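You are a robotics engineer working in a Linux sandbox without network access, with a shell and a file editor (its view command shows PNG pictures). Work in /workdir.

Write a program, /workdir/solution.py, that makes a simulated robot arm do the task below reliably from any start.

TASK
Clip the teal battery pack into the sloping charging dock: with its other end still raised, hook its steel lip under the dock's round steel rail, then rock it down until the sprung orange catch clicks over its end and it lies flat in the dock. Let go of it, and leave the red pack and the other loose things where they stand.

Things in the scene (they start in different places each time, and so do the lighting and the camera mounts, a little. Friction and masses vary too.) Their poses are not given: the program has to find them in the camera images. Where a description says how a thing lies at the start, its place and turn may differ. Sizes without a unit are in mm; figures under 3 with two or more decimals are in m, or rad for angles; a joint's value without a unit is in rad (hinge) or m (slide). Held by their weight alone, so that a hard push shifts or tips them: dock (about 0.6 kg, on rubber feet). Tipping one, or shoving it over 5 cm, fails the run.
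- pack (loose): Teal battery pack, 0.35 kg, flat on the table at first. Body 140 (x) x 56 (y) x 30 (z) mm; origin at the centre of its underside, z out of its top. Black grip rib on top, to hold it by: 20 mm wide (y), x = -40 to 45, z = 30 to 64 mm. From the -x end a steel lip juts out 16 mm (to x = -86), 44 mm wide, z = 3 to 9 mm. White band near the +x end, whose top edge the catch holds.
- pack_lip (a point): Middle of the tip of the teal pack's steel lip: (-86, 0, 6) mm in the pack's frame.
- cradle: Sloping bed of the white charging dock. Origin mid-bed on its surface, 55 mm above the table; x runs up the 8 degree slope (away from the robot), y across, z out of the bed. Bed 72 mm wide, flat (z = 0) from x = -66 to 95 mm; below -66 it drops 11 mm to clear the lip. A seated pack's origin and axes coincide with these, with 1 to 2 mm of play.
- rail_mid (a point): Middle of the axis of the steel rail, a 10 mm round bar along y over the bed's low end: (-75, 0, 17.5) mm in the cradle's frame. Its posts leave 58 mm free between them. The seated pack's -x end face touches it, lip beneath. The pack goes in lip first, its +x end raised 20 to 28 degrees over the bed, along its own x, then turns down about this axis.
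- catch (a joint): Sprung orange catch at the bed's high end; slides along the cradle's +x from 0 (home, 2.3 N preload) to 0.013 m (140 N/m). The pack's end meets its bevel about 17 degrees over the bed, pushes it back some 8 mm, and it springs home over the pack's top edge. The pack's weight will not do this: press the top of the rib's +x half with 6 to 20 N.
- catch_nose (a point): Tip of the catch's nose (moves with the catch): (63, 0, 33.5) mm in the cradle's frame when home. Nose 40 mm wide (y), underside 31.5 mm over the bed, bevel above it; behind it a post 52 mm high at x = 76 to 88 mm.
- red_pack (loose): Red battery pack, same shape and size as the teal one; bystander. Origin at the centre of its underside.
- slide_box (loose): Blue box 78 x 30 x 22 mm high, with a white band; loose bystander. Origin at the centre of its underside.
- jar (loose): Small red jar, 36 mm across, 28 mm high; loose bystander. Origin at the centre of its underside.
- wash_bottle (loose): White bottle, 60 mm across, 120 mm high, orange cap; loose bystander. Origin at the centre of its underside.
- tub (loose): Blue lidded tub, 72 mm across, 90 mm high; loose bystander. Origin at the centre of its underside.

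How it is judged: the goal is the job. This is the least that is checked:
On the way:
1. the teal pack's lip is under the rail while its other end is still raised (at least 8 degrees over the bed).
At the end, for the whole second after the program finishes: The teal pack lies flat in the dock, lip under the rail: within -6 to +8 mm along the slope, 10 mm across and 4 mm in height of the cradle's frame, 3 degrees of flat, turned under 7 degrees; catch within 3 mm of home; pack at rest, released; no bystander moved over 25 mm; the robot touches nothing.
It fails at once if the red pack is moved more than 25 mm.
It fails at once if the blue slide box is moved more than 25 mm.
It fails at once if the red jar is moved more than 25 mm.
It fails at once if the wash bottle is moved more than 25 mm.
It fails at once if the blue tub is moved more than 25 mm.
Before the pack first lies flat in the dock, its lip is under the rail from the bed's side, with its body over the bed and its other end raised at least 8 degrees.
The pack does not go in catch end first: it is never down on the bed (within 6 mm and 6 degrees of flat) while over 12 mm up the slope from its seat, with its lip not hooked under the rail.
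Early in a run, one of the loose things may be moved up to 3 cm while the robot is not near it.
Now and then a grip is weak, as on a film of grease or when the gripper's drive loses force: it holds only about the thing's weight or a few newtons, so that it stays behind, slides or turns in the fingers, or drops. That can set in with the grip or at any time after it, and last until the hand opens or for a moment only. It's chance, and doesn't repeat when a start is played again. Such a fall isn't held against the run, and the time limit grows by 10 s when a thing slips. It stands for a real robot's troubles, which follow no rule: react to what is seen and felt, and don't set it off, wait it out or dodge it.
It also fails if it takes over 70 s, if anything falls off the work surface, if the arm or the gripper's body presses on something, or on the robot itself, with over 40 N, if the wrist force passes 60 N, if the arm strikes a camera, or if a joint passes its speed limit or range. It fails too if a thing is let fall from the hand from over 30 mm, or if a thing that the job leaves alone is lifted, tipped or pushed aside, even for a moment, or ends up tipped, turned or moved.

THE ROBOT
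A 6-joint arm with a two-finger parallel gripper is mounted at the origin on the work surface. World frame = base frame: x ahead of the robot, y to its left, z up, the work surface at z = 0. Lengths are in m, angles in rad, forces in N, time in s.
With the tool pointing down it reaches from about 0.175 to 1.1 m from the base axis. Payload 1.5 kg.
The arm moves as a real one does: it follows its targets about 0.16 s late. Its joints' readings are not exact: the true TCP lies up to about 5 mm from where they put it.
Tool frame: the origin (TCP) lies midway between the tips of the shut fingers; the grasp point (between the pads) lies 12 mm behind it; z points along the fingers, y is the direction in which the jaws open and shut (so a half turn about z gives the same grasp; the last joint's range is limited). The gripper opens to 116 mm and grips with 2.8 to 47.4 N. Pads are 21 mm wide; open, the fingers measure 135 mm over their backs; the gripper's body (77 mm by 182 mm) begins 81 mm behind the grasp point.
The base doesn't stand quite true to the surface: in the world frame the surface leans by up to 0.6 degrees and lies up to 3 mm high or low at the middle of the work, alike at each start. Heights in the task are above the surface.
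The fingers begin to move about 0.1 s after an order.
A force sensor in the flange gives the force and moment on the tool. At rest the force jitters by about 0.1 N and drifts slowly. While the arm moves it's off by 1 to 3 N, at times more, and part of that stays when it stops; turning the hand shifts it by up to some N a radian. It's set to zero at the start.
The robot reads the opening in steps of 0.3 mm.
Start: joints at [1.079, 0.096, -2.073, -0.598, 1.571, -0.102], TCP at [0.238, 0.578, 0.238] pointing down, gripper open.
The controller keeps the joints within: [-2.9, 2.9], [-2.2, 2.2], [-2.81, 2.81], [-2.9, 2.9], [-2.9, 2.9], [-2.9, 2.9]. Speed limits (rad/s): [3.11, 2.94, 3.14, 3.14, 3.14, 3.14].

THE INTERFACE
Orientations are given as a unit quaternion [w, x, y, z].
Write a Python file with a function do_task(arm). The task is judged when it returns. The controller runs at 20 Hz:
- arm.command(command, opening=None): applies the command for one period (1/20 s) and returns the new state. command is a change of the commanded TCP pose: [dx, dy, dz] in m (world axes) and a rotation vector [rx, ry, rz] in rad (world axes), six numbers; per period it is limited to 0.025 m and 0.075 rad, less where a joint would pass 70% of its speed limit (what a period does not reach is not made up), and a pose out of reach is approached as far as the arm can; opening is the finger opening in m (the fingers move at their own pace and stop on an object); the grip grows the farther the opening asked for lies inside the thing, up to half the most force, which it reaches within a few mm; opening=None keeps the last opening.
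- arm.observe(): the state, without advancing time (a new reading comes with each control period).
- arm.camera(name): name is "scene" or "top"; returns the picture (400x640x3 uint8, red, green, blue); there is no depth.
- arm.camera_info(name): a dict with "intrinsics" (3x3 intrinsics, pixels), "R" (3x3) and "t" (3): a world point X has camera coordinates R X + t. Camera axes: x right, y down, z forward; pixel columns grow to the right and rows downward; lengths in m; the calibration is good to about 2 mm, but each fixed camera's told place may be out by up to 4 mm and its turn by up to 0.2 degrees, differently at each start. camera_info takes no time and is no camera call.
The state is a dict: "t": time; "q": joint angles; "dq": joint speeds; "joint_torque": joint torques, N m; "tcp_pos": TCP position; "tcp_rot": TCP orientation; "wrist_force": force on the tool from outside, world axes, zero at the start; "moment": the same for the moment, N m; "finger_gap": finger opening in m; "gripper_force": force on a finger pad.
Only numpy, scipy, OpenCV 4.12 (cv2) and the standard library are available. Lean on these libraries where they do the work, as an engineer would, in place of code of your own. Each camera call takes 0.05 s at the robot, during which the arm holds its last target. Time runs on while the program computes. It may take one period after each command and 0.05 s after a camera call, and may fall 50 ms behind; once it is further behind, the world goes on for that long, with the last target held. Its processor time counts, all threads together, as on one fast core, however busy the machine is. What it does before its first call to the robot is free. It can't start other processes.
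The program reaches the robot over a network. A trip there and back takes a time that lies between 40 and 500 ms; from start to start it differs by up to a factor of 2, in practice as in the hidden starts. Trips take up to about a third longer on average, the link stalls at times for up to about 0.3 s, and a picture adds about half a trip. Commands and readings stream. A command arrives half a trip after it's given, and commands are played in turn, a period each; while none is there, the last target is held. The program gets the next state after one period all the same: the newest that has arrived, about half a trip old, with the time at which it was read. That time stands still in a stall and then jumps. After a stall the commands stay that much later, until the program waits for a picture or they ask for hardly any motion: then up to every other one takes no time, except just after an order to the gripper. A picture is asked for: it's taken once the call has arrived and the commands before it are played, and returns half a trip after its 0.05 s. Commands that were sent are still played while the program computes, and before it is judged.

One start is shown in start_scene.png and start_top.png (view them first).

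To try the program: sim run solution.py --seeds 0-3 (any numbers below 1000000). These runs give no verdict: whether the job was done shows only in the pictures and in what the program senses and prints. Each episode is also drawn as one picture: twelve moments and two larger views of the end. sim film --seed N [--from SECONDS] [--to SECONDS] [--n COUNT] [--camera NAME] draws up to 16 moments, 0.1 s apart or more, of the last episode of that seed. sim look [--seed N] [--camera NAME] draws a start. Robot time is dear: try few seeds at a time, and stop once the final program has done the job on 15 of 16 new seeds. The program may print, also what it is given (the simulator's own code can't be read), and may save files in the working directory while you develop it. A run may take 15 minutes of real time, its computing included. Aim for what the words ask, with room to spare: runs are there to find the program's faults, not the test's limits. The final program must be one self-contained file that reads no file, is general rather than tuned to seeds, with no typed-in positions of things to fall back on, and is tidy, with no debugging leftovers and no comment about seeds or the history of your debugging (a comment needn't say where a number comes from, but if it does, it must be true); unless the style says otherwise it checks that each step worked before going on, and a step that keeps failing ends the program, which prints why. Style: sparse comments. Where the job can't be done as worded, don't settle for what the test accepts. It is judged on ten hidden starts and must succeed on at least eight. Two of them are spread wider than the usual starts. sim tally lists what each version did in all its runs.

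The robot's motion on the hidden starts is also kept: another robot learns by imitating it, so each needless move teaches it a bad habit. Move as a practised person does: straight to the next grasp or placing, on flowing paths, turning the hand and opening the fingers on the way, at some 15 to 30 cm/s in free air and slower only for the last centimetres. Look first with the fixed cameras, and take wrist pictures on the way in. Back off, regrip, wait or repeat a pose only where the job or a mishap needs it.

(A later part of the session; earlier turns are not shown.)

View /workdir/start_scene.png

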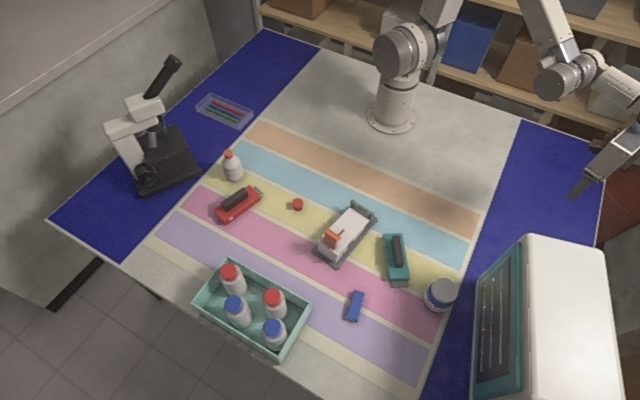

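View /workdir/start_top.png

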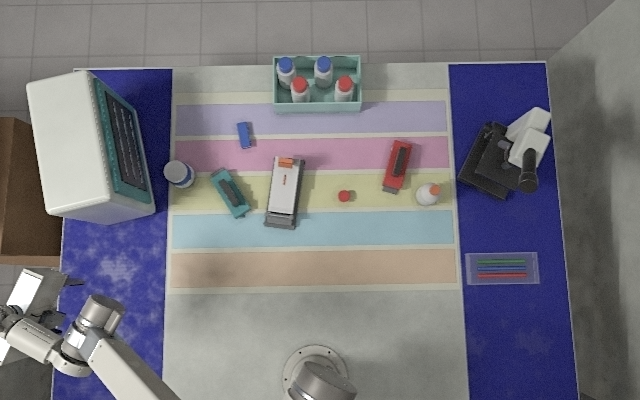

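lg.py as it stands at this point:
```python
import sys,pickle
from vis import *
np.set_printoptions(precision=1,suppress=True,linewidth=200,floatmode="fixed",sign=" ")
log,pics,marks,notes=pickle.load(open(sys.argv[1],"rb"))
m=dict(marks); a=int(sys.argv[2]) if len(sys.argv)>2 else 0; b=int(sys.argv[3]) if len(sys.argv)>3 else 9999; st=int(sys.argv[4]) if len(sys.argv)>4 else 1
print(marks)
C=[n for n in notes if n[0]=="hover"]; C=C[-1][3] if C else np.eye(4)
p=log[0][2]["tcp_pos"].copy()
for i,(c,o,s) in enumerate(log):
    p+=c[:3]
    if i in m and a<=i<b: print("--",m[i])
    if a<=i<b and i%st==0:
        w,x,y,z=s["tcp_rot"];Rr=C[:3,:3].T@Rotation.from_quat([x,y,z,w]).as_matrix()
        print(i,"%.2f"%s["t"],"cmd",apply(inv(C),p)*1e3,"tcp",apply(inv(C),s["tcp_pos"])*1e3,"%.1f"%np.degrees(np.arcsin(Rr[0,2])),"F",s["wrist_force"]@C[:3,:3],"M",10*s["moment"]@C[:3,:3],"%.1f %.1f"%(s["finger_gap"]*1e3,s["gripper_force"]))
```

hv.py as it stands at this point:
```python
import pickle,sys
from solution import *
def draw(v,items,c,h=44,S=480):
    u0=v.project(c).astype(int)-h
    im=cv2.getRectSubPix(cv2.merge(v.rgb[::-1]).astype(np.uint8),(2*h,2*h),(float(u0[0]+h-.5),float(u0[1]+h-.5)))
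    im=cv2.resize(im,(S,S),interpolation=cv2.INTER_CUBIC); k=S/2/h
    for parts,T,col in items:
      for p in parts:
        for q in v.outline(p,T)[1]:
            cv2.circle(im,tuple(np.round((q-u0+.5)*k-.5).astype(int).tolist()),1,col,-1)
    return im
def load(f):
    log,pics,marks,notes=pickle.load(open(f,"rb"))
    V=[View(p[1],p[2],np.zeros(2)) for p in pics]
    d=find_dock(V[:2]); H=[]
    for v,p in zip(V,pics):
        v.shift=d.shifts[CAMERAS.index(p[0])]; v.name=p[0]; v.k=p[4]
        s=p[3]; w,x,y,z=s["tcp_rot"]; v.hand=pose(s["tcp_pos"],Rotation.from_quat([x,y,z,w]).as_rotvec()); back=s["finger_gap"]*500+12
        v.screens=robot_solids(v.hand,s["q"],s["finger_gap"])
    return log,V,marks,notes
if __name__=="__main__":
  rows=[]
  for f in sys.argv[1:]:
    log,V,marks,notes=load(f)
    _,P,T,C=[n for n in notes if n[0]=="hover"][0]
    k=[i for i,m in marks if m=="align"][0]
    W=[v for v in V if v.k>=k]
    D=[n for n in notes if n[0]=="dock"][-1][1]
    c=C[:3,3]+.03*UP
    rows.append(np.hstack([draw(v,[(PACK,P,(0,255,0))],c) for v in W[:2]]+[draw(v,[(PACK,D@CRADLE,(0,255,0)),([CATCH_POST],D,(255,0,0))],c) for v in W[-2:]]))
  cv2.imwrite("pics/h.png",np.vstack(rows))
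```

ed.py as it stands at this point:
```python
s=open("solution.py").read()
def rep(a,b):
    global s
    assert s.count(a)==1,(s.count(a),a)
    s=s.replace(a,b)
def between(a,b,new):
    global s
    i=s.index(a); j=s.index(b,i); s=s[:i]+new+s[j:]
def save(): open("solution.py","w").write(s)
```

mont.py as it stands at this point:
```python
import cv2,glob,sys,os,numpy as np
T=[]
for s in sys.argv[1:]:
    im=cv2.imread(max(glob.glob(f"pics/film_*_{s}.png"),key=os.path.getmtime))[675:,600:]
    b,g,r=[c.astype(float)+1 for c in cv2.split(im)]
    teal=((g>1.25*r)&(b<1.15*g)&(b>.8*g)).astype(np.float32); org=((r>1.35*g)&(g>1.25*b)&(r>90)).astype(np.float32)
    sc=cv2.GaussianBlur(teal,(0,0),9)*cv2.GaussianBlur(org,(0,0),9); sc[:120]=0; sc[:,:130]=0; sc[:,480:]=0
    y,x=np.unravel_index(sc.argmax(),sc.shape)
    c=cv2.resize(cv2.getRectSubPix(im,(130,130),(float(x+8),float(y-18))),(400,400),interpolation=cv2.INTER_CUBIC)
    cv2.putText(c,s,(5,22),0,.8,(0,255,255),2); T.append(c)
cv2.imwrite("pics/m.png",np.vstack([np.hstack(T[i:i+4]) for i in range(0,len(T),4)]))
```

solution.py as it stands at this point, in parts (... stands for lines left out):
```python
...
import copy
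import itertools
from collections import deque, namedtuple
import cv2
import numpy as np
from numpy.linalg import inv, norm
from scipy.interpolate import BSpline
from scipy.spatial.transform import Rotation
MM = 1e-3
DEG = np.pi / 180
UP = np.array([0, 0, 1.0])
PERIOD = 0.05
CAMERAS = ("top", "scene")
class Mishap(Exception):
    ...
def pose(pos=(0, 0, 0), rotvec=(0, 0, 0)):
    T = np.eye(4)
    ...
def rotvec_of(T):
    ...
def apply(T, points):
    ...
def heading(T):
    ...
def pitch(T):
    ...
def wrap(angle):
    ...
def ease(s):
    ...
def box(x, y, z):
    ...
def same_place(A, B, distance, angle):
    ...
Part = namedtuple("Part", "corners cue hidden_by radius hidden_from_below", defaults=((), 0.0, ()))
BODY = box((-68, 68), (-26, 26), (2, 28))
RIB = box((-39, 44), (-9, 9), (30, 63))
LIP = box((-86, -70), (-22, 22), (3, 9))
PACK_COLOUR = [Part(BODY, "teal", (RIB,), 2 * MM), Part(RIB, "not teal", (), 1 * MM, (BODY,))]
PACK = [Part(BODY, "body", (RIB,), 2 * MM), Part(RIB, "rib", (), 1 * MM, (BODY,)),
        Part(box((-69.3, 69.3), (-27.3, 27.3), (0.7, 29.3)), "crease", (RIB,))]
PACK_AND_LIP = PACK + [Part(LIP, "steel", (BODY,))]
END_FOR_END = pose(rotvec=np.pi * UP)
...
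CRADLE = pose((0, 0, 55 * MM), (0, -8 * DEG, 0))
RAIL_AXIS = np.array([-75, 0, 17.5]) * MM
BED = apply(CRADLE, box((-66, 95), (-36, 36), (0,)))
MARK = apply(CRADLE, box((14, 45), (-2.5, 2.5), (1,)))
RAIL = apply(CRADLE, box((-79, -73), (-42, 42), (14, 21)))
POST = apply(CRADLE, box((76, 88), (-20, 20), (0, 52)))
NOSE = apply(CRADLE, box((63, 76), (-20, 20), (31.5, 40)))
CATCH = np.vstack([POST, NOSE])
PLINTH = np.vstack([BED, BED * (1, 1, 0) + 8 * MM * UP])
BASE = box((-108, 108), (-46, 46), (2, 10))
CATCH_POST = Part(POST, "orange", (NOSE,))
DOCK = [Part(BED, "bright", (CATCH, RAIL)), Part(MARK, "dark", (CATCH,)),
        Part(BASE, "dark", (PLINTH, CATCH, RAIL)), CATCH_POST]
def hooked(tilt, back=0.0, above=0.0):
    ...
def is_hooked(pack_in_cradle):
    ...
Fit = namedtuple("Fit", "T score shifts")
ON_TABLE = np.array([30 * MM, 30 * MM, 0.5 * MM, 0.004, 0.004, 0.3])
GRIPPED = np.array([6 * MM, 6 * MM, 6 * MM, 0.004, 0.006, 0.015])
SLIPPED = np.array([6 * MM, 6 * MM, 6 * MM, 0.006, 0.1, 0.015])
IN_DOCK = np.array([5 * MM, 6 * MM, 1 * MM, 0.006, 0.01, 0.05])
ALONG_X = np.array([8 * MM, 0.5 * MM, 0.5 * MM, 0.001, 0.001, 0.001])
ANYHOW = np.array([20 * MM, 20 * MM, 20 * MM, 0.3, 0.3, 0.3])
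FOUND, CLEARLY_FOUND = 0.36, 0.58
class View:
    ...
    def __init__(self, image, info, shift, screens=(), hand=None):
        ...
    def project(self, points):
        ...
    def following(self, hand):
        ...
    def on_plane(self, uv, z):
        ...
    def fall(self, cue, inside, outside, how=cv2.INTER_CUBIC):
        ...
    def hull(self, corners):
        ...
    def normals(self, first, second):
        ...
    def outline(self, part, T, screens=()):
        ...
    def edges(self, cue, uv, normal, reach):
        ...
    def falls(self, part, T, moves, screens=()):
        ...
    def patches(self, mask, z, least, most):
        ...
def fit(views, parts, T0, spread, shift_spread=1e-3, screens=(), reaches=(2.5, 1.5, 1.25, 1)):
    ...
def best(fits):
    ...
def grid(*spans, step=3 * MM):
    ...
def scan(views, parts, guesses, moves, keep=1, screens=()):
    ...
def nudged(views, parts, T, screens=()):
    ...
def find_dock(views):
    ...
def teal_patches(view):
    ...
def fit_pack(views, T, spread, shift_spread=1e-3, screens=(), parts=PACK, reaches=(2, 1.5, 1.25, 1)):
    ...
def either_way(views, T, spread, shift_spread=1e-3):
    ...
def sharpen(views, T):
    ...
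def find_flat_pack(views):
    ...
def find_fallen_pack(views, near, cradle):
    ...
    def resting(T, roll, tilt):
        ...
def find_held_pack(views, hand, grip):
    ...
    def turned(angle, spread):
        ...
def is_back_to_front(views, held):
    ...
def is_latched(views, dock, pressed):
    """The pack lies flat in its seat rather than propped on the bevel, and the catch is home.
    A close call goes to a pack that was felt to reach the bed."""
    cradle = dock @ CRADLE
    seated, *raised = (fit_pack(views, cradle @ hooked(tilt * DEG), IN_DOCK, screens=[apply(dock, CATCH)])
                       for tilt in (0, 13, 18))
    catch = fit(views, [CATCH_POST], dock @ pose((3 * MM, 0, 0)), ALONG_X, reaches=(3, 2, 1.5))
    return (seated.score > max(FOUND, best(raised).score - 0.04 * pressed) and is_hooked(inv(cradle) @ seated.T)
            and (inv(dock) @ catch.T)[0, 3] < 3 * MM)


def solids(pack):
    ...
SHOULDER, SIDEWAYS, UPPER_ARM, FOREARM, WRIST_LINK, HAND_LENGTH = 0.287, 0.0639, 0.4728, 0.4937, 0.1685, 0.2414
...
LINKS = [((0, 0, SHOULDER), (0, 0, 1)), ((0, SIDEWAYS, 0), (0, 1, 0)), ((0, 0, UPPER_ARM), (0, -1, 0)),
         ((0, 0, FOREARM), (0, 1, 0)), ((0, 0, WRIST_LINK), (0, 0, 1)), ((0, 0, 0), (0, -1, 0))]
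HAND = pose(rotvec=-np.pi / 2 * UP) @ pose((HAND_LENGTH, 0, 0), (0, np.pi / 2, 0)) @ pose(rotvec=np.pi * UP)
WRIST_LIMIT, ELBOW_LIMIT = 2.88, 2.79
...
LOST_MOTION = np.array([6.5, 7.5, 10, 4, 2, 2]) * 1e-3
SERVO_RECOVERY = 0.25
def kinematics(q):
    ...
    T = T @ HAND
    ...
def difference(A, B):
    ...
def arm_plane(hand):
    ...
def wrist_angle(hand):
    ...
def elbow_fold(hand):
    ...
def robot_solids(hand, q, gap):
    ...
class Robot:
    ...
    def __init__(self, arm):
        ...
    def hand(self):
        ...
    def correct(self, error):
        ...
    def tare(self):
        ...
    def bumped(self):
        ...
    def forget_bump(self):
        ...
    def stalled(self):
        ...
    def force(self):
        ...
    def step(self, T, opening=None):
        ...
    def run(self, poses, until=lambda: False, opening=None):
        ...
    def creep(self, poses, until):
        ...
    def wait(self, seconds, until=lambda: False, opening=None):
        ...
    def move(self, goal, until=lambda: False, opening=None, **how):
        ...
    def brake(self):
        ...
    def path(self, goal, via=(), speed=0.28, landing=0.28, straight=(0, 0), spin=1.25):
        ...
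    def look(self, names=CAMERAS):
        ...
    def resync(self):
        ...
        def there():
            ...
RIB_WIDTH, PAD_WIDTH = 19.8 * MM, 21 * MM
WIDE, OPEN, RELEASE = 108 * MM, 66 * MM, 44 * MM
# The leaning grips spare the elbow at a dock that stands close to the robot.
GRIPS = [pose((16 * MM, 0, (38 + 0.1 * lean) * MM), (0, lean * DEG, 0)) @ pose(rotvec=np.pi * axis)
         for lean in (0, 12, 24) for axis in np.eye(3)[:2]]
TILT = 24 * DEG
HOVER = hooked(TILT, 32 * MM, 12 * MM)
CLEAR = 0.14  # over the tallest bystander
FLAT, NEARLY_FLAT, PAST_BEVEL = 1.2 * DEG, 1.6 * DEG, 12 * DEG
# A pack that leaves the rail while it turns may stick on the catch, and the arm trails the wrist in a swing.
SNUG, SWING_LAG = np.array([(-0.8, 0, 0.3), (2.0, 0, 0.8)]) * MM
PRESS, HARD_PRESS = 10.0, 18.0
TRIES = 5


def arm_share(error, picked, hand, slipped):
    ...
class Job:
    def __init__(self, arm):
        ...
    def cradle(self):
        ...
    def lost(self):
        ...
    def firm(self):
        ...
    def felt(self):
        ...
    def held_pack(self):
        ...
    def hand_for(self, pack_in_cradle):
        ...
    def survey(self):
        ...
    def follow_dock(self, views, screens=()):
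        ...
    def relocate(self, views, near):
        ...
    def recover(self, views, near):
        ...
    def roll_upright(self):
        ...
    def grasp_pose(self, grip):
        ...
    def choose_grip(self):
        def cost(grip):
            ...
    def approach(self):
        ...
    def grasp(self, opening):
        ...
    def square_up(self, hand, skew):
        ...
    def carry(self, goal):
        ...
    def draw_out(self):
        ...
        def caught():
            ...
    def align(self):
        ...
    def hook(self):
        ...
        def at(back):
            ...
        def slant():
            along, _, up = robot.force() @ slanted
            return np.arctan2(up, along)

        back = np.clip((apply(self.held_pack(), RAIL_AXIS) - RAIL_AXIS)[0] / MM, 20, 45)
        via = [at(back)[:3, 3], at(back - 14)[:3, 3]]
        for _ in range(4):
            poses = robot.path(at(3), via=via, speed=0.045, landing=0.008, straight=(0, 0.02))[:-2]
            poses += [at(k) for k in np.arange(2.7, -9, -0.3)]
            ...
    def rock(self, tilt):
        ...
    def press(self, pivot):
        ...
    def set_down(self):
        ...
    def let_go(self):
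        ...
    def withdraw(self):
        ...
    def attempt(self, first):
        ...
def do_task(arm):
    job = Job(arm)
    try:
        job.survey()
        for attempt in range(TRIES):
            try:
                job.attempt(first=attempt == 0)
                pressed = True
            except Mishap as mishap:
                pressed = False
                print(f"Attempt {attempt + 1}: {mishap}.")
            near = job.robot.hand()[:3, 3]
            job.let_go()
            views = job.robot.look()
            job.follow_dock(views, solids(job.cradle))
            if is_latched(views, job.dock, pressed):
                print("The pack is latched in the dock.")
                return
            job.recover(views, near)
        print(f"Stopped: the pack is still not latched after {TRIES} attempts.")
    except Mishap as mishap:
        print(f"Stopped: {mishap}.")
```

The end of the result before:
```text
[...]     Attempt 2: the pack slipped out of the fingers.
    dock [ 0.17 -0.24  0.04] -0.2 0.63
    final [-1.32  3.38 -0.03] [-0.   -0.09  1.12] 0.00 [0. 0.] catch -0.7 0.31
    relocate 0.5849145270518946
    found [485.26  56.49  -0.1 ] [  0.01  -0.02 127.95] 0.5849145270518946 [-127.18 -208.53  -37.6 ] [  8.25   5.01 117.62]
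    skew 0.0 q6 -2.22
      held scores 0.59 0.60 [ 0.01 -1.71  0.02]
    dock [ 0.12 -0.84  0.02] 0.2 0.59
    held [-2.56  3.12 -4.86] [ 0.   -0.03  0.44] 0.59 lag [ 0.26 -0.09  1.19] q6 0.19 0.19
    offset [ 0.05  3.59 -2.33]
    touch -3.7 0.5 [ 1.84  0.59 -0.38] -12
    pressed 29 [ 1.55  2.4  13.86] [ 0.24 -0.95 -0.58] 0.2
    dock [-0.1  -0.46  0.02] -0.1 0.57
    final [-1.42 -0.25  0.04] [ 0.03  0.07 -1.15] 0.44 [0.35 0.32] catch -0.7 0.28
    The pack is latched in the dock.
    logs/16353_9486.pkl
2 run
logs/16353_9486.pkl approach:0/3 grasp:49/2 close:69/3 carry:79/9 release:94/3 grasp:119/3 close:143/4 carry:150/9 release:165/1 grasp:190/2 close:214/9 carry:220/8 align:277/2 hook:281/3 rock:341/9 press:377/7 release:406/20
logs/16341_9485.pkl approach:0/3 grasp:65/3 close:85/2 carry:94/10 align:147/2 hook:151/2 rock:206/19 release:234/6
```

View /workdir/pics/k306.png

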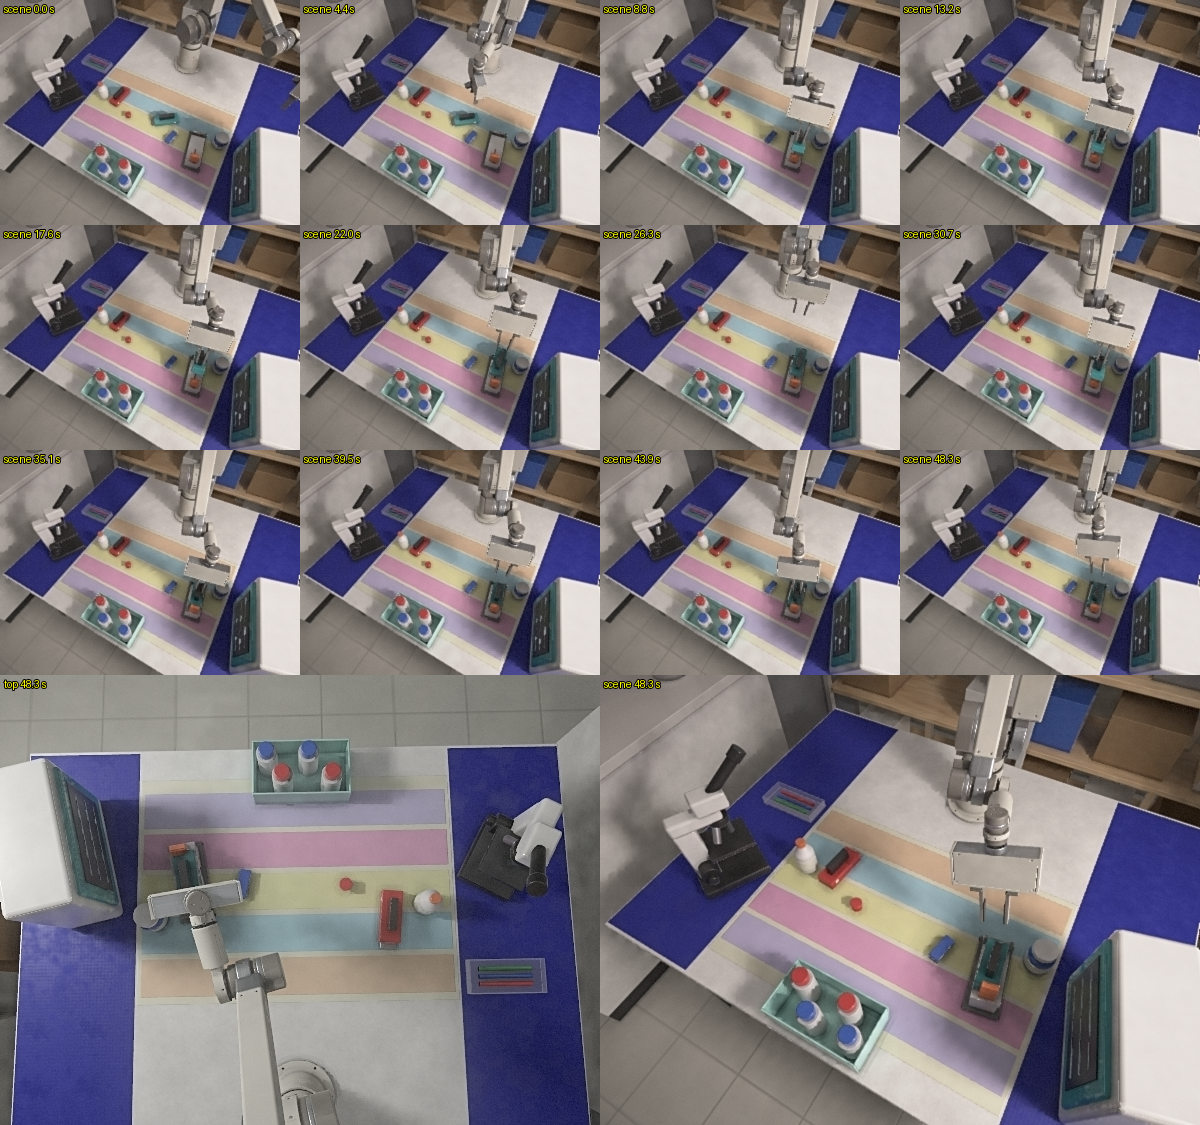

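```bash
cd /workdir && python - <<'E'
import pickle,numpy as np
np.set_printoptions(precision=1,suppress=True,linewidth=200,floatmode="fixed",sign=" ")
log,pics,marks,notes=pickle.load(open("logs/16353_9486.pkl","rb")); m=dict(marks)
for i in list(range(76,94,1))+list(range(147,166,1))+list(range(216,236,2)):
    s=log[i][2]; print(i,"%.2f"%s["t"],s["tcp_pos"]*1e3,s["wrist_force"],"%.1f %.1f"%(s["finger_gap"]*1e3,s["gripper_force"]))
E
python lg.py logs/16353_9486.pkl 325 350 2; python lg.py logs/16353_9486.pkl 396 416 2; python lg.py logs/16341_9485.pkl 222 244 1; python hv.py logs/16353_9486.pkl logs/16341_9485.pkl
```

View /workdir/pics/h.png

```text
76 5.40 [ 467.9   84.0   40.3] [-2.2 -0.8  0.8] 29.0 0.4
77 5.45 [ 467.5   84.3   40.1] [-2.2 -1.1  1.0] 22.6 0.4
78 5.50 [ 467.4   84.5   40.2] [-1.2 -1.2 -0.4] 21.0 22.7
79 5.54 [ 467.4   84.7   40.2] [-1.0 -1.3  0.3] 21.0 22.8
80 5.59 [ 467.4   84.7   40.1] [-3.0 -2.3  4.6] 21.0 22.8
81 5.63 [ 467.5   84.8   40.1] [-4.5 -2.3  8.0] 21.0 22.8
82 5.69 [ 467.3   85.1   39.9] [ 3.1  1.8 -0.6] 20.4 19.7
83 5.72 [ 466.9   85.1   39.6] [-4.6 -3.6  0.4] 20.1 19.1
84 5.79 [ 466.8   85.2   39.5] [-1.3 -0.6  1.1] 19.8 19.0
85 5.85 [ 466.6   85.2   39.6] [-1.1 -0.1 -2.3] 19.8 19.0
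86 5.90 [ 465.1   85.1   40.4] [-1.4 -0.1 -3.0] 19.8 19.0
87 5.94 [ 463.7   85.1   43.3] [-1.3 -0.5 -3.9] 19.8 19.0
88 6.00 [ 462.6   85.1   51.5] [-1.4 -0.5 -3.2] 19.8 19.0
89 6.04 [ 461.9   85.4   59.6] [-1.5  0.3 -2.4] 19.5 18.9
90 6.10 [ 460.6   86.1   72.9] [-1.6 -0.6 -0.6] 7.7 0.0
91 6.14 [ 460.2   86.9   83.2] [-2.9 -0.6 -1.3] 3.1 0.0
92 6.19 [ 460.8   88.2   96.4] [-3.1 -0.3 -0.6] 1.2 0.0
93 6.25 [ 462.7   90.3  112.0] [-1.4 -0.0  0.2] 0.3 0.0
147 9.89 [ 476.4   68.9   40.4] [-2.0 -0.8  0.1] 26.6 0.0
148 9.93 [ 476.5   68.8   39.9] [-2.7 -1.6  0.8] 21.3 0.5
149 10.00 [ 477.0   68.8   39.8] [-3.2 -0.5  3.5] 19.8 23.6
150 10.05 [ 477.2   68.8   39.8] [-4.0 -0.2  4.5] 19.8 23.6
151 10.07 [ 477.2   68.8   39.8] [-3.8 -0.3  4.5] 19.8 23.6
152 10.14 [ 477.4   68.8   39.8] [-4.8 -0.7  6.9] 19.8 23.6
153 10.18 [ 477.4   68.8   39.8] [-4.8 -0.2  7.2] 19.8 23.6
154 10.23 [ 477.5   68.8   39.8] [-4.5 -0.2  7.0] 19.8 23.6
155 10.29 [ 477.4   68.8   39.8] [-1.1 -0.7  0.4] 19.8 23.7
156 10.33 [ 477.4   68.8   39.8] [-0.9  0.5 -2.1] 19.8 23.7
157 10.38 [ 476.4   68.8   40.6] [-1.4  0.5 -2.6] 19.8 23.7
158 10.45 [ 474.4   68.8   45.6] [-1.7 -0.8 -4.4] 19.8 23.7
159 10.49 [ 473.7   68.8   51.9] [-1.2 -0.2 -4.2] 19.8 23.7
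160 10.54 [ 472.9   68.8   61.9] [-1.5  0.3 -3.0] 19.2 23.5
161 10.60 [ 472.1   68.8   75.6] [-1.2 -0.7 -0.3] 6.2 0.0
162 10.64 [ 472.2   69.0   86.4] [-1.4 -0.6 -0.4] 2.5 0.0
163 10.70 [ 473.4   70.1  102.2] [-2.1 -1.1 -0.0] 0.6 0.0
164 10.75 [ 475.2   72.0  115.6] [-2.0 -2.7  0.5] 0.3 0.0
165 10.79 [ 476.9   74.2  126.0] [-1.4 -0.2 -0.0] 0.3 0.0
216 14.21 [ 475.0   67.6   43.3] [-1.6 -0.5  0.6] 37.7 0.0
218 14.30 [ 475.3   67.5   40.5] [-1.9 -0.3  0.6] 26.6 0.0
220 14.40 [ 475.9   67.6   39.9] [-1.8 -1.4  1.5] 19.8 23.7
222 14.51 [ 476.1   68.2   39.9] [-2.5 -2.2  4.3] 19.8 23.7
224 14.59 [ 476.3   68.6   39.9] [-2.0 -2.2  6.6] 19.8 23.6
226 14.69 [ 476.2   69.0   39.9] [-0.6 -0.7 -0.3] 19.8 23.7
228 14.79 [ 473.1   69.2   43.4] [-1.8 -0.7 -6.2] 19.8 23.7
230 14.91 [ 470.9   70.0   63.3] [-1.5 -0.7 -3.9] 19.8 23.7
232 15.00 [ 469.5   71.7   85.4] [-2.4 -1.9 -4.3] 19.8 23.7
234 15.11 [ 472.3   75.6  114.4] [-1.6 -1.3 -2.9] 19.8 23.7
[(0, 'approach'), (49, 'grasp'), (69, 'close'), (79, 'carry'), (94, 'release'), (119, 'grasp'), (143, 'close'), (150, 'carry'), (165, 'release'), (190, 'grasp'), (214, 'close'), (220, 'carry'), (277, 'align'), (281, 'hook'), (341, 'rock'), (377, 'press'), (406, 'release')]
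326 20.40 cmd [-2.4 -3.5 77.8] tcp [-0.5 -3.2 79.2] 24.1 F [ 0.0 -2.2 -2.9] M [-0.1  7.4 -0.3] 19.8 23.7
328 20.48 cmd [-2.9 -3.5 77.6] tcp [-0.8 -3.2 79.1] 24.1 F [ 0.1 -1.7 -2.8] M [-0.1  7.4 -0.3] 19.8 23.7
330 20.60 cmd [-3.5 -3.5 77.3] tcp [-1.2 -3.2 78.9] 24.1 F [-0.3 -2.0 -2.8] M [-0.1  7.3 -0.2] 19.8 23.7
332 20.70 cmd [-4.0 -3.5 77.1] tcp [-1.7 -3.2 78.7] 24.1 F [-0.2 -2.2 -2.5] M [-0.1  7.3 -0.3] 19.8 23.7
334 20.77 cmd [-4.6 -3.5 76.8] tcp [-2.2 -3.2 78.5] 24.1 F [-0.4 -1.6 -2.4] M [-0.0  7.4 -0.2] 19.8 23.7
336 20.90 cmd [-5.1 -3.5 76.6] tcp [-2.9 -3.2 78.2] 24.1 F [ 0.1 -1.5 -2.8] M [-0.1  7.3 -0.3] 19.8 23.7
338 20.99 cmd [-5.7 -3.5 76.4] tcp [-3.3 -3.2 78.1] 24.1 F [ 1.0 -1.5 -2.5] M [-0.0  5.3 -0.0] 19.8 23.7
340 21.09 cmd [-6.2 -3.5 76.1] tcp [-3.4 -3.1 78.2] 24.1 F [ 1.7 -1.6 -2.1] M [-0.3  3.1  0.1] 19.8 23.7
-- rock
342 21.20 cmd [ 2.3 -5.3 82.1] tcp [-3.6 -3.1 78.3] 24.2 F [ 3.5 -1.5 -2.1] M [-0.6 -0.5  0.3] 19.8 23.7
344 21.29 cmd [ 1.8 -4.9 80.5] tcp [-3.7 -3.1 78.4] 24.3 F [ 4.6 -1.8 -1.1] M [-0.6 -4.3  0.6] 19.8 23.7
346 21.40 cmd [ 1.1 -4.5 78.1] tcp [-3.9 -3.1 78.4] 24.3 F [ 3.9 -1.6 -0.8] M [-0.7 -2.4  0.5] 19.8 23.7
348 21.48 cmd [ 1.4 -4.3 76.0] tcp [-3.9 -3.1 78.4] 24.3 F [ 4.9 -1.6  0.3] M [-0.1 -5.6  0.8] 19.8 23.7
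[(0, 'approach'), (49, 'grasp'), (69, 'close'), (79, 'carry'), (94, 'release'), (119, 'grasp'), (143, 'close'), (150, 'carry'), (165, 'release'), (190, 'grasp'), (214, 'close'), (220, 'carry'), (277, 'align'), (281, 'hook'), (341, 'rock'), (377, 'press'), (406, 'release')]
396 23.90 cmd [11.9 -5.5 38.4] tcp [14.3 -4.2 42.2] 0.8 F [ 2.5  0.6  6.0] M [ 4.8 -1.4 -0.1] 19.8 23.7
398 24.00 cmd [11.9 -5.5 38.2] tcp [14.3 -4.4 41.9] 0.6 F [ 4.6  0.7  5.3] M [ 5.0 -4.3 -0.9] 19.8 23.7
400 24.10 cmd [11.9 -5.5 37.9] tcp [14.4 -4.5 41.5] 0.5 F [ 4.8  1.0  5.3] M [ 4.7 -5.2 -1.0] 19.8 23.7
402 24.20 cmd [11.9 -5.5 37.7] tcp [14.5 -4.5 41.3] 0.4 F [ 5.3  1.0  5.3] M [ 4.6 -5.4 -1.0] 19.8 23.7
404 24.30 cmd [11.9 -5.5 37.4] tcp [14.6 -4.5 41.2] 0.2 F [ 5.1  0.9  6.2] M [ 4.4 -4.6 -1.0] 19.8 23.7
-- release
406 24.39 cmd [11.8 -5.3 38.7] tcp [14.6 -4.5 41.1] 0.1 F [-1.2 -0.7 15.7] M [ 1.6  7.0 -1.1] 19.8 23.7
408 24.50 cmd [11.6 -5.0 41.3] tcp [14.6 -4.5 41.0] -0.0 F [-6.6 -2.4 24.9] M [-1.7 18.4 -1.3] 19.8 23.7
410 24.59 cmd [11.4 -4.8 41.8] tcp [14.7 -4.5 41.0] -0.1 F [-9.7 -3.4 30.0] M [-3.4 23.6 -1.0] 19.8 23.7
412 24.70 cmd [11.4 -4.6 42.0] tcp [12.8 -4.8 39.5] -0.6 F [ 1.5 -1.1  1.3] M [ 0.2 -0.1 -0.3] 23.5 0.0
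414 24.78 cmd [11.3 -4.5 44.9] tcp [11.7 -5.0 38.7] -0.9 F [ 0.5 -1.8 -1.2] M [-0.5  1.1 -0.3] 33.1 0.0
[(0, 'approach'), (65, 'grasp'), (85, 'close'), (94, 'carry'), (147, 'align'), (151, 'hook'), (206, 'rock'), (234, 'release')]
222 13.30 cmd [ 6.8 -5.4 65.3] tcp [ 1.3 -2.3 74.1] 19.7 F [ 3.0  2.9 -2.4] M [ 1.1 -4.1  0.8] 20.1 23.5
223 13.36 cmd [ 7.5 -5.4 63.8] tcp [ 2.1 -2.4 72.9] 18.9 F [ 3.6  1.9 -1.5] M [ 0.9 -5.7  0.7] 20.1 23.5
224 13.41 cmd [ 8.2 -5.4 62.4] tcp [ 2.8 -2.4 71.8] 18.1 F [ 4.5  1.9 -1.6] M [ 0.7 -6.2  0.8] 20.1 23.5
225 13.46 cmd [ 8.9 -5.5 60.9] tcp [ 3.4 -2.5 70.4] 17.2 F [ 3.0  1.9 -1.8] M [ 0.3 -4.6  0.7] 20.1 23.5
226 13.51 cmd [ 9.5 -5.5 59.4] tcp [ 4.0 -2.5 69.1] 16.4 F [ 0.9  1.6  1.7] M [ 0.0 -4.1  0.7] 20.1 23.5
227 13.54 cmd [10.1 -5.5 57.9] tcp [ 4.5 -2.5 68.3] 15.8 F [ 0.8  1.8  1.5] M [ 0.2 -3.5  0.7] 20.1 23.5
228 13.61 cmd [10.7 -5.5 56.5] tcp [ 5.5 -2.6 66.6] 14.6 F [ 1.1  1.3  2.6] M [ 0.1 -3.7  0.7] 20.1 23.5
229 13.66 cmd [11.2 -5.6 55.1] tcp [ 6.3 -2.6 65.2] 13.7 F [ 0.4  1.6  2.4] M [ 0.3 -3.3  0.6] 20.1 23.5
230 13.71 cmd [11.7 -5.6 53.8] tcp [ 6.8 -2.7 63.7] 12.8 F [-6.8  1.1 13.7] M [-2.2  4.2 -0.5] 19.8 23.7
231 13.76 cmd [ 2.5 -4.3 49.8] tcp [ 7.4 -2.7 62.1] 11.9 F [ 2.5  2.0  1.2] M [ 0.7 -5.5 -1.4] 19.8 23.7
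232 13.80 cmd [ 0.5 -2.5 54.3] tcp [ 8.1 -2.7 60.9] 11.1 F [ 2.2  1.8 -0.2] M [ 0.6 -3.4 -1.6] 19.8 23.7
233 13.86 cmd [-1.5 -2.4 58.8] tcp [ 9.0 -2.7 59.2] 10.0 F [ 1.4  1.4  1.2] M [ 0.6 -1.4 -1.5] 19.8 23.7
-- release
234 13.91 cmd [-0.7 -2.5 60.7] tcp [ 9.6 -2.7 57.8] 9.2 F [ 1.1  1.6  3.1] M [ 0.7 -0.5 -1.3] 19.8 23.7
235 13.95 cmd [-0.1 -2.7 62.3] tcp [10.2 -2.7 56.8] 8.5 F [ 1.1  1.4  2.2] M [ 0.7  2.6 -1.3] 19.8 23.7
236 14.01 cmd [ 0.3 -2.7 63.8] tcp [10.3 -2.7 56.4] 8.3 F [-0.2  1.7 -1.2] M [ 0.0  2.2  0.1] 20.7 0.1
237 14.06 cmd [ 0.9 -2.8 64.3] tcp [11.2 -2.7 58.5] 9.2 F [ 0.5  0.4 -0.8] M [-0.1  1.6  0.2] 25.3 0.0
238 14.11 cmd [ 1.2 -2.9 65.1] tcp [11.4 -2.7 61.9] 11.0 F [ 0.1  1.7  0.9] M [ 0.3  1.5  0.2] 30.9 0.0
239 14.16 cmd [ 1.0 -2.9 67.6] tcp [ 8.2 -3.0 62.8] 12.0 F [-0.1  2.1 -0.7] M [ 0.1  2.6  0.1] 37.4 0.0
240 14.21 cmd [ 0.0 -3.0 72.6] tcp [ 4.3 -3.3 62.4] 12.5 F [-1.1  1.4 -2.2] M [-0.1  3.3  0.1] 41.7 0.0
241 14.26 cmd [-2.0 -3.1 80.0] tcp [ 2.3 -3.4 62.8] 12.8 F [-1.2  1.9 -1.4] M [ 0.1  3.2  0.2] 43.3 0.0
242 14.30 cmd [-5.2 -3.3 88.8] tcp [ 2.1 -3.5 63.5] 13.0 F [ 0.0  1.7 -0.9] M [-0.0  2.8  0.1] 43.6 0.0
243 14.35 cmd [-9.3 -3.7 97.8] tcp [ 2.5 -3.6 64.2] 13.2 F [ 0.0  1.7 -0.8] M [ 0.0  2.5  0.2] 43.9 0.0
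```

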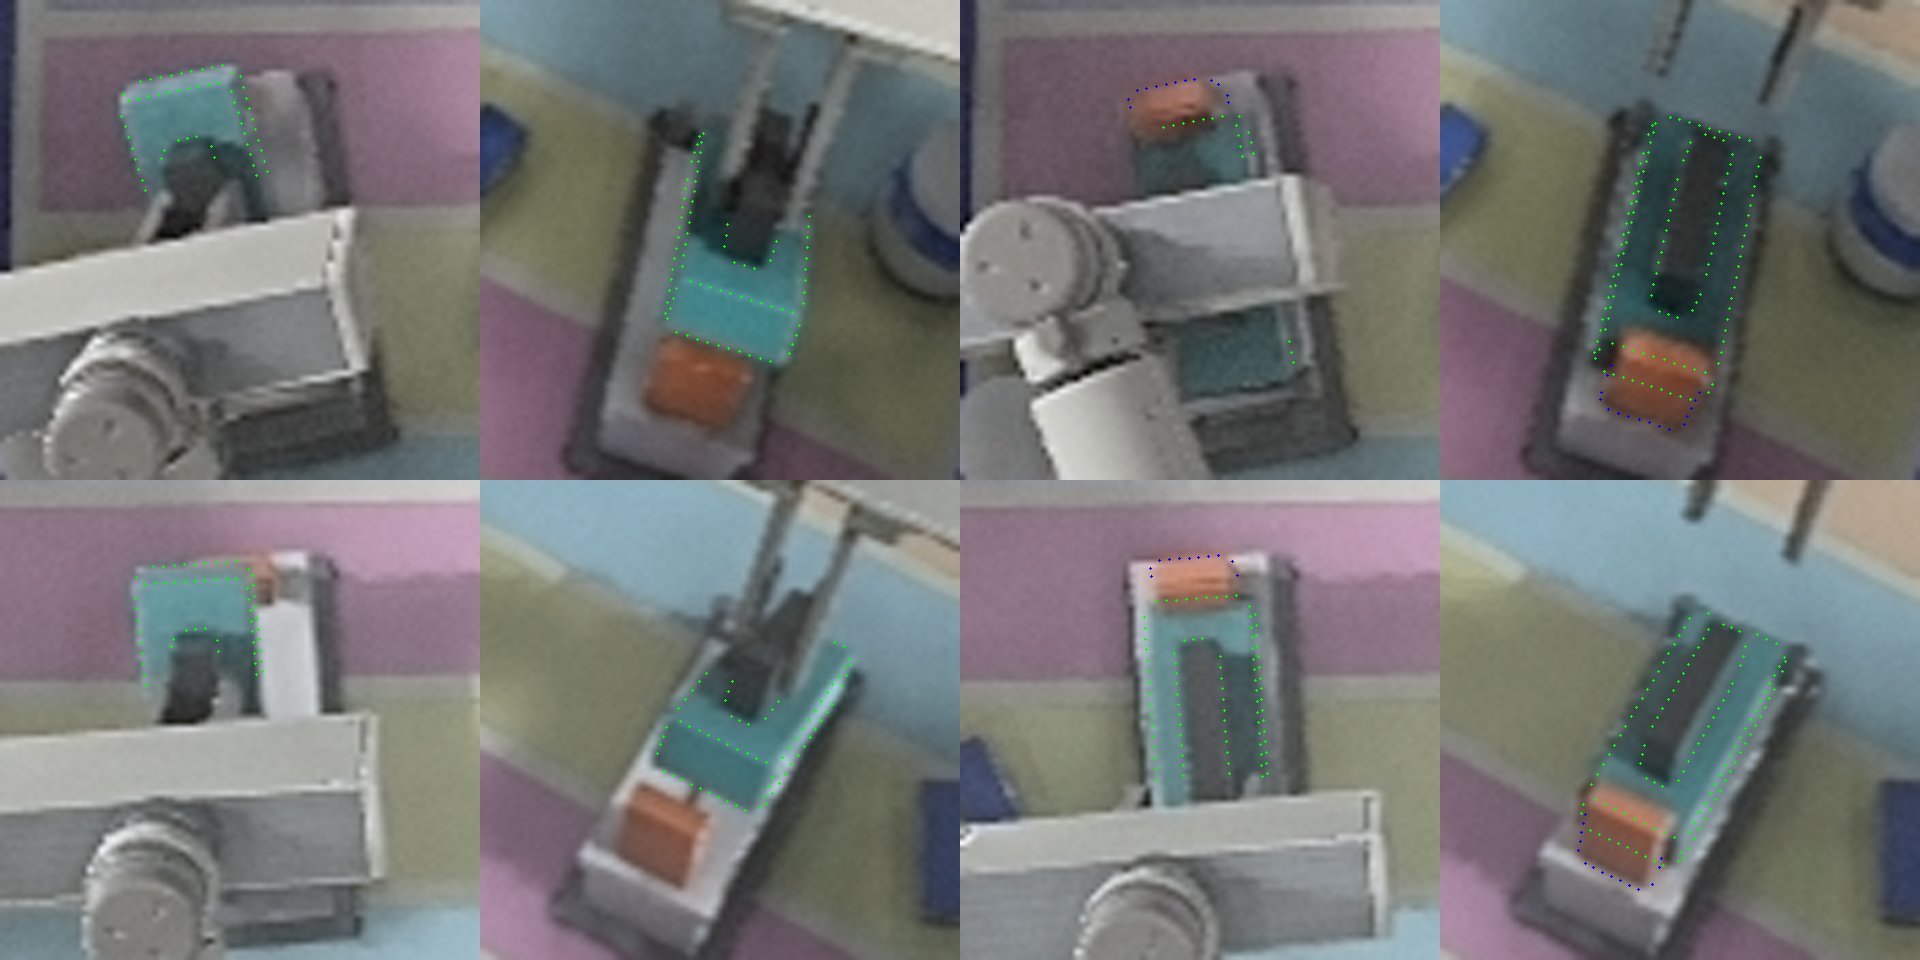

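```bash
cd /workdir && cp dev.py solution.py && cat > e13.py <<'E'
from ed import *
rep("np.arange(2.7, -9, -0.3)","np.arange(2.7, -15, -0.3)")
rep("1.6 * DEG, 12 * DEG","1.6 * DEG, 14.5 * DEG")
rep('''    return (seated.score > max(FOUND, best(raised).score - 0.04 * pressed) and is_hooked(inv(cradle) @ seated.T)
            and (inv(dock) @ catch.T)[0, 3] < 3 * MM)''','''    return (seated.score + 0.06 * pressed > max(FOUND, best(raised).score) and is_hooked(inv(cradle) @ seated.T)
            and (inv(dock) @ catch.T)[0, 3] < 3 * MM)''')
rep('''                return
            job.recover''','''                return
            if pressed:
                print(f"Attempt {attempt + 1}: the pack does not look latched.")
            job.recover''')
save()
E
python e13.py; cp solution.py dev.py; grep -v '#DBG' dev.py > solution.py; md5sum solution.py; sim run solution.py --seeds 400-403 | grep -v drawn; sim run solution.py --seeds 404-407 | grep -v drawn; python mont.py 400 401 402 403 404 405 406 407
```

View /workdir/pics/m.png

```text
464bc65281639c8383fee20f309ce4ec  solution.py
seed 400: ran (20.03 s, 0.94 s of it while the program computed)
  peaks (forces smoothed over 0.04 s; joint_speed as a share of its limit): {'wrist_N': 39.82, 'joint_speed': 0.46}
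  printed:
    The pack is latched in the dock.
seed 401: ran (21.41 s, 1.32 s of it while the program computed)
  peaks (forces smoothed over 0.04 s; joint_speed as a share of its limit): {'wrist_N': 27.29, 'joint_speed': 0.35}
  printed:
    The pack is latched in the dock.
seed 402: ran (20.25 s, 0.92 s of it while the program computed)
  peaks (forces smoothed over 0.04 s; joint_speed as a share of its limit): {'wrist_N': 14.6, 'joint_speed': 0.32}
  printed:
    The pack is latched in the dock.
seed 403: ran (19.88 s, 0.92 s of it while the program computed)
  peaks (forces smoothed over 0.04 s; joint_speed as a share of its limit): {'wrist_N': 28.52, 'joint_speed': 0.42}
  printed:
    The pack is latched in the dock.
4 run
seed 404: ran (18.48 s, 0.97 s of it while the program computed)
  peaks (forces smoothed over 0.04 s; joint_speed as a share of its limit): {'wrist_N': 31.93, 'joint_speed': 0.3}
  printed:
    The pack is latched in the dock.
seed 405: ran (21.4 s, 0.91 s of it while the program computed)
  peaks (forces smoothed over 0.04 s; joint_speed as a share of its limit): {'wrist_N': 32.81, 'joint_speed': 0.34}
  printed:
    The pack is latched in the dock.
seed 406: ran (23.26 s, 1.14 s of it while the program computed)
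  peaks (forces smoothed over 0.04 s; joint_speed as a share of its limit): {'wrist_N': 25.88, 'joint_speed': 0.35}
  printed:
    Attempt 1: the pack slipped out of the fingers.
    The pack is latched in the dock.
seed 407: ran (23.35 s, 2.05 s of it while the program computed)
  peaks (forces smoothed over 0.04 s; joint_speed as a share of its limit): {'wrist_N': 22.13, 'joint_speed': 0.34}
  printed:
    Attempt 1: the pack is no longer where it was seen.
    The pack is latched in the dock.
4 run
```

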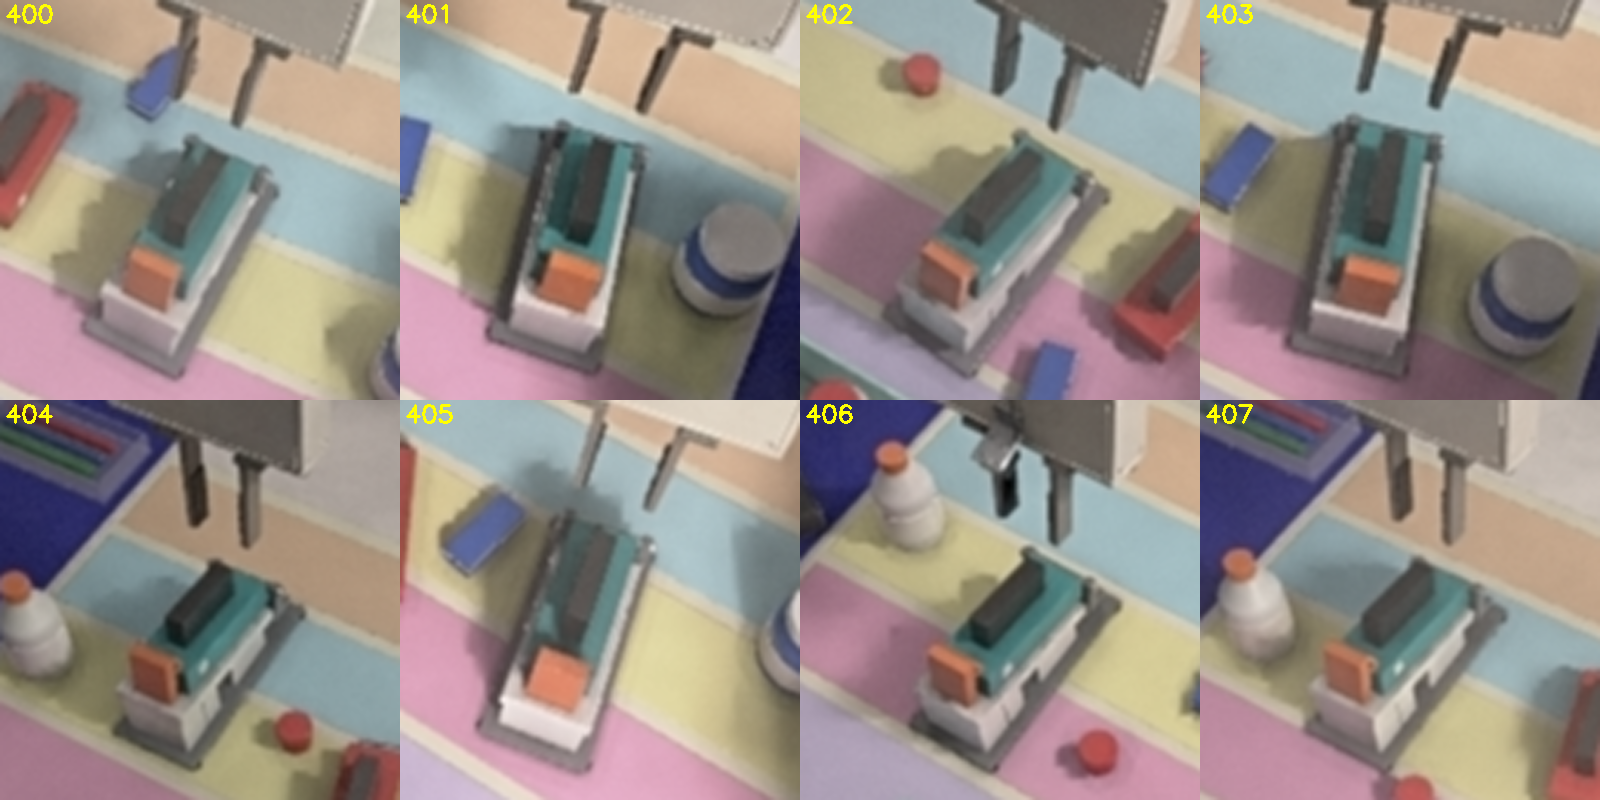

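```bash
cd /workdir && cat > ck.py <<'E'
import pickle,glob,numpy as np,cv2
from solution import *
T=[]
for f in sorted(glob.glob("logs/1[56]*")):
    log,pics,marks,notes=pickle.load(open(f,"rb"))
    P=[i for i,m in marks if m=="press"]; R=[i for i,m in marks if m=="release"]
    if not P or not R or R[-1]<P[-1]: continue
    C=[n for n in notes if n[0]=="hover"][-1][3]; h=[i for i,m in marks if m=="hook"][-1]+10
    a,b=P[-1],R[-1]; S=[s for _,_,s in log[b-40:b+10]]
    F=(np.array([s["wrist_force"] for s in S])-log[h][2]["wrist_force"])@C[:3,:3]; M=(np.array([s["moment"] for s in S])-log[h][2]["moment"])@C[:3,:3]
    z=np.array([s["tcp_pos"] for s in S])@C[:3,2]*1e3; z-=z[41]
    im=np.full((260,400,3),255,np.uint8)
    for v in (0,10,20,30): cv2.line(im,(0,200-v*6),(400,200-v*6),(210,)*3)
    for x in (39,a-b+40): cv2.line(im,(x*8,0),(x*8,260),(160,)*3)
    for y,c in ((F[:,2],(255,0,0)),(F[:,0],(0,0,255)),(M[:,1]*5,(0,150,0)),(z*5,(0,0,0))):
        cv2.polylines(im,[np.c_[np.arange(50)*8,200-6*y].astype(np.int32)],False,c,1,cv2.LINE_AA)
    cv2.putText(im,f[5:10],(3,14),0,.5,0); T.append(im)
T=T[-20:]
cv2.imwrite("pics/h.png",np.vstack([np.hstack(T[i:i+4]) for i in range(0,len(T)//4*4,4)]))
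E
python ck.py
```

View /workdir/pics/h.png

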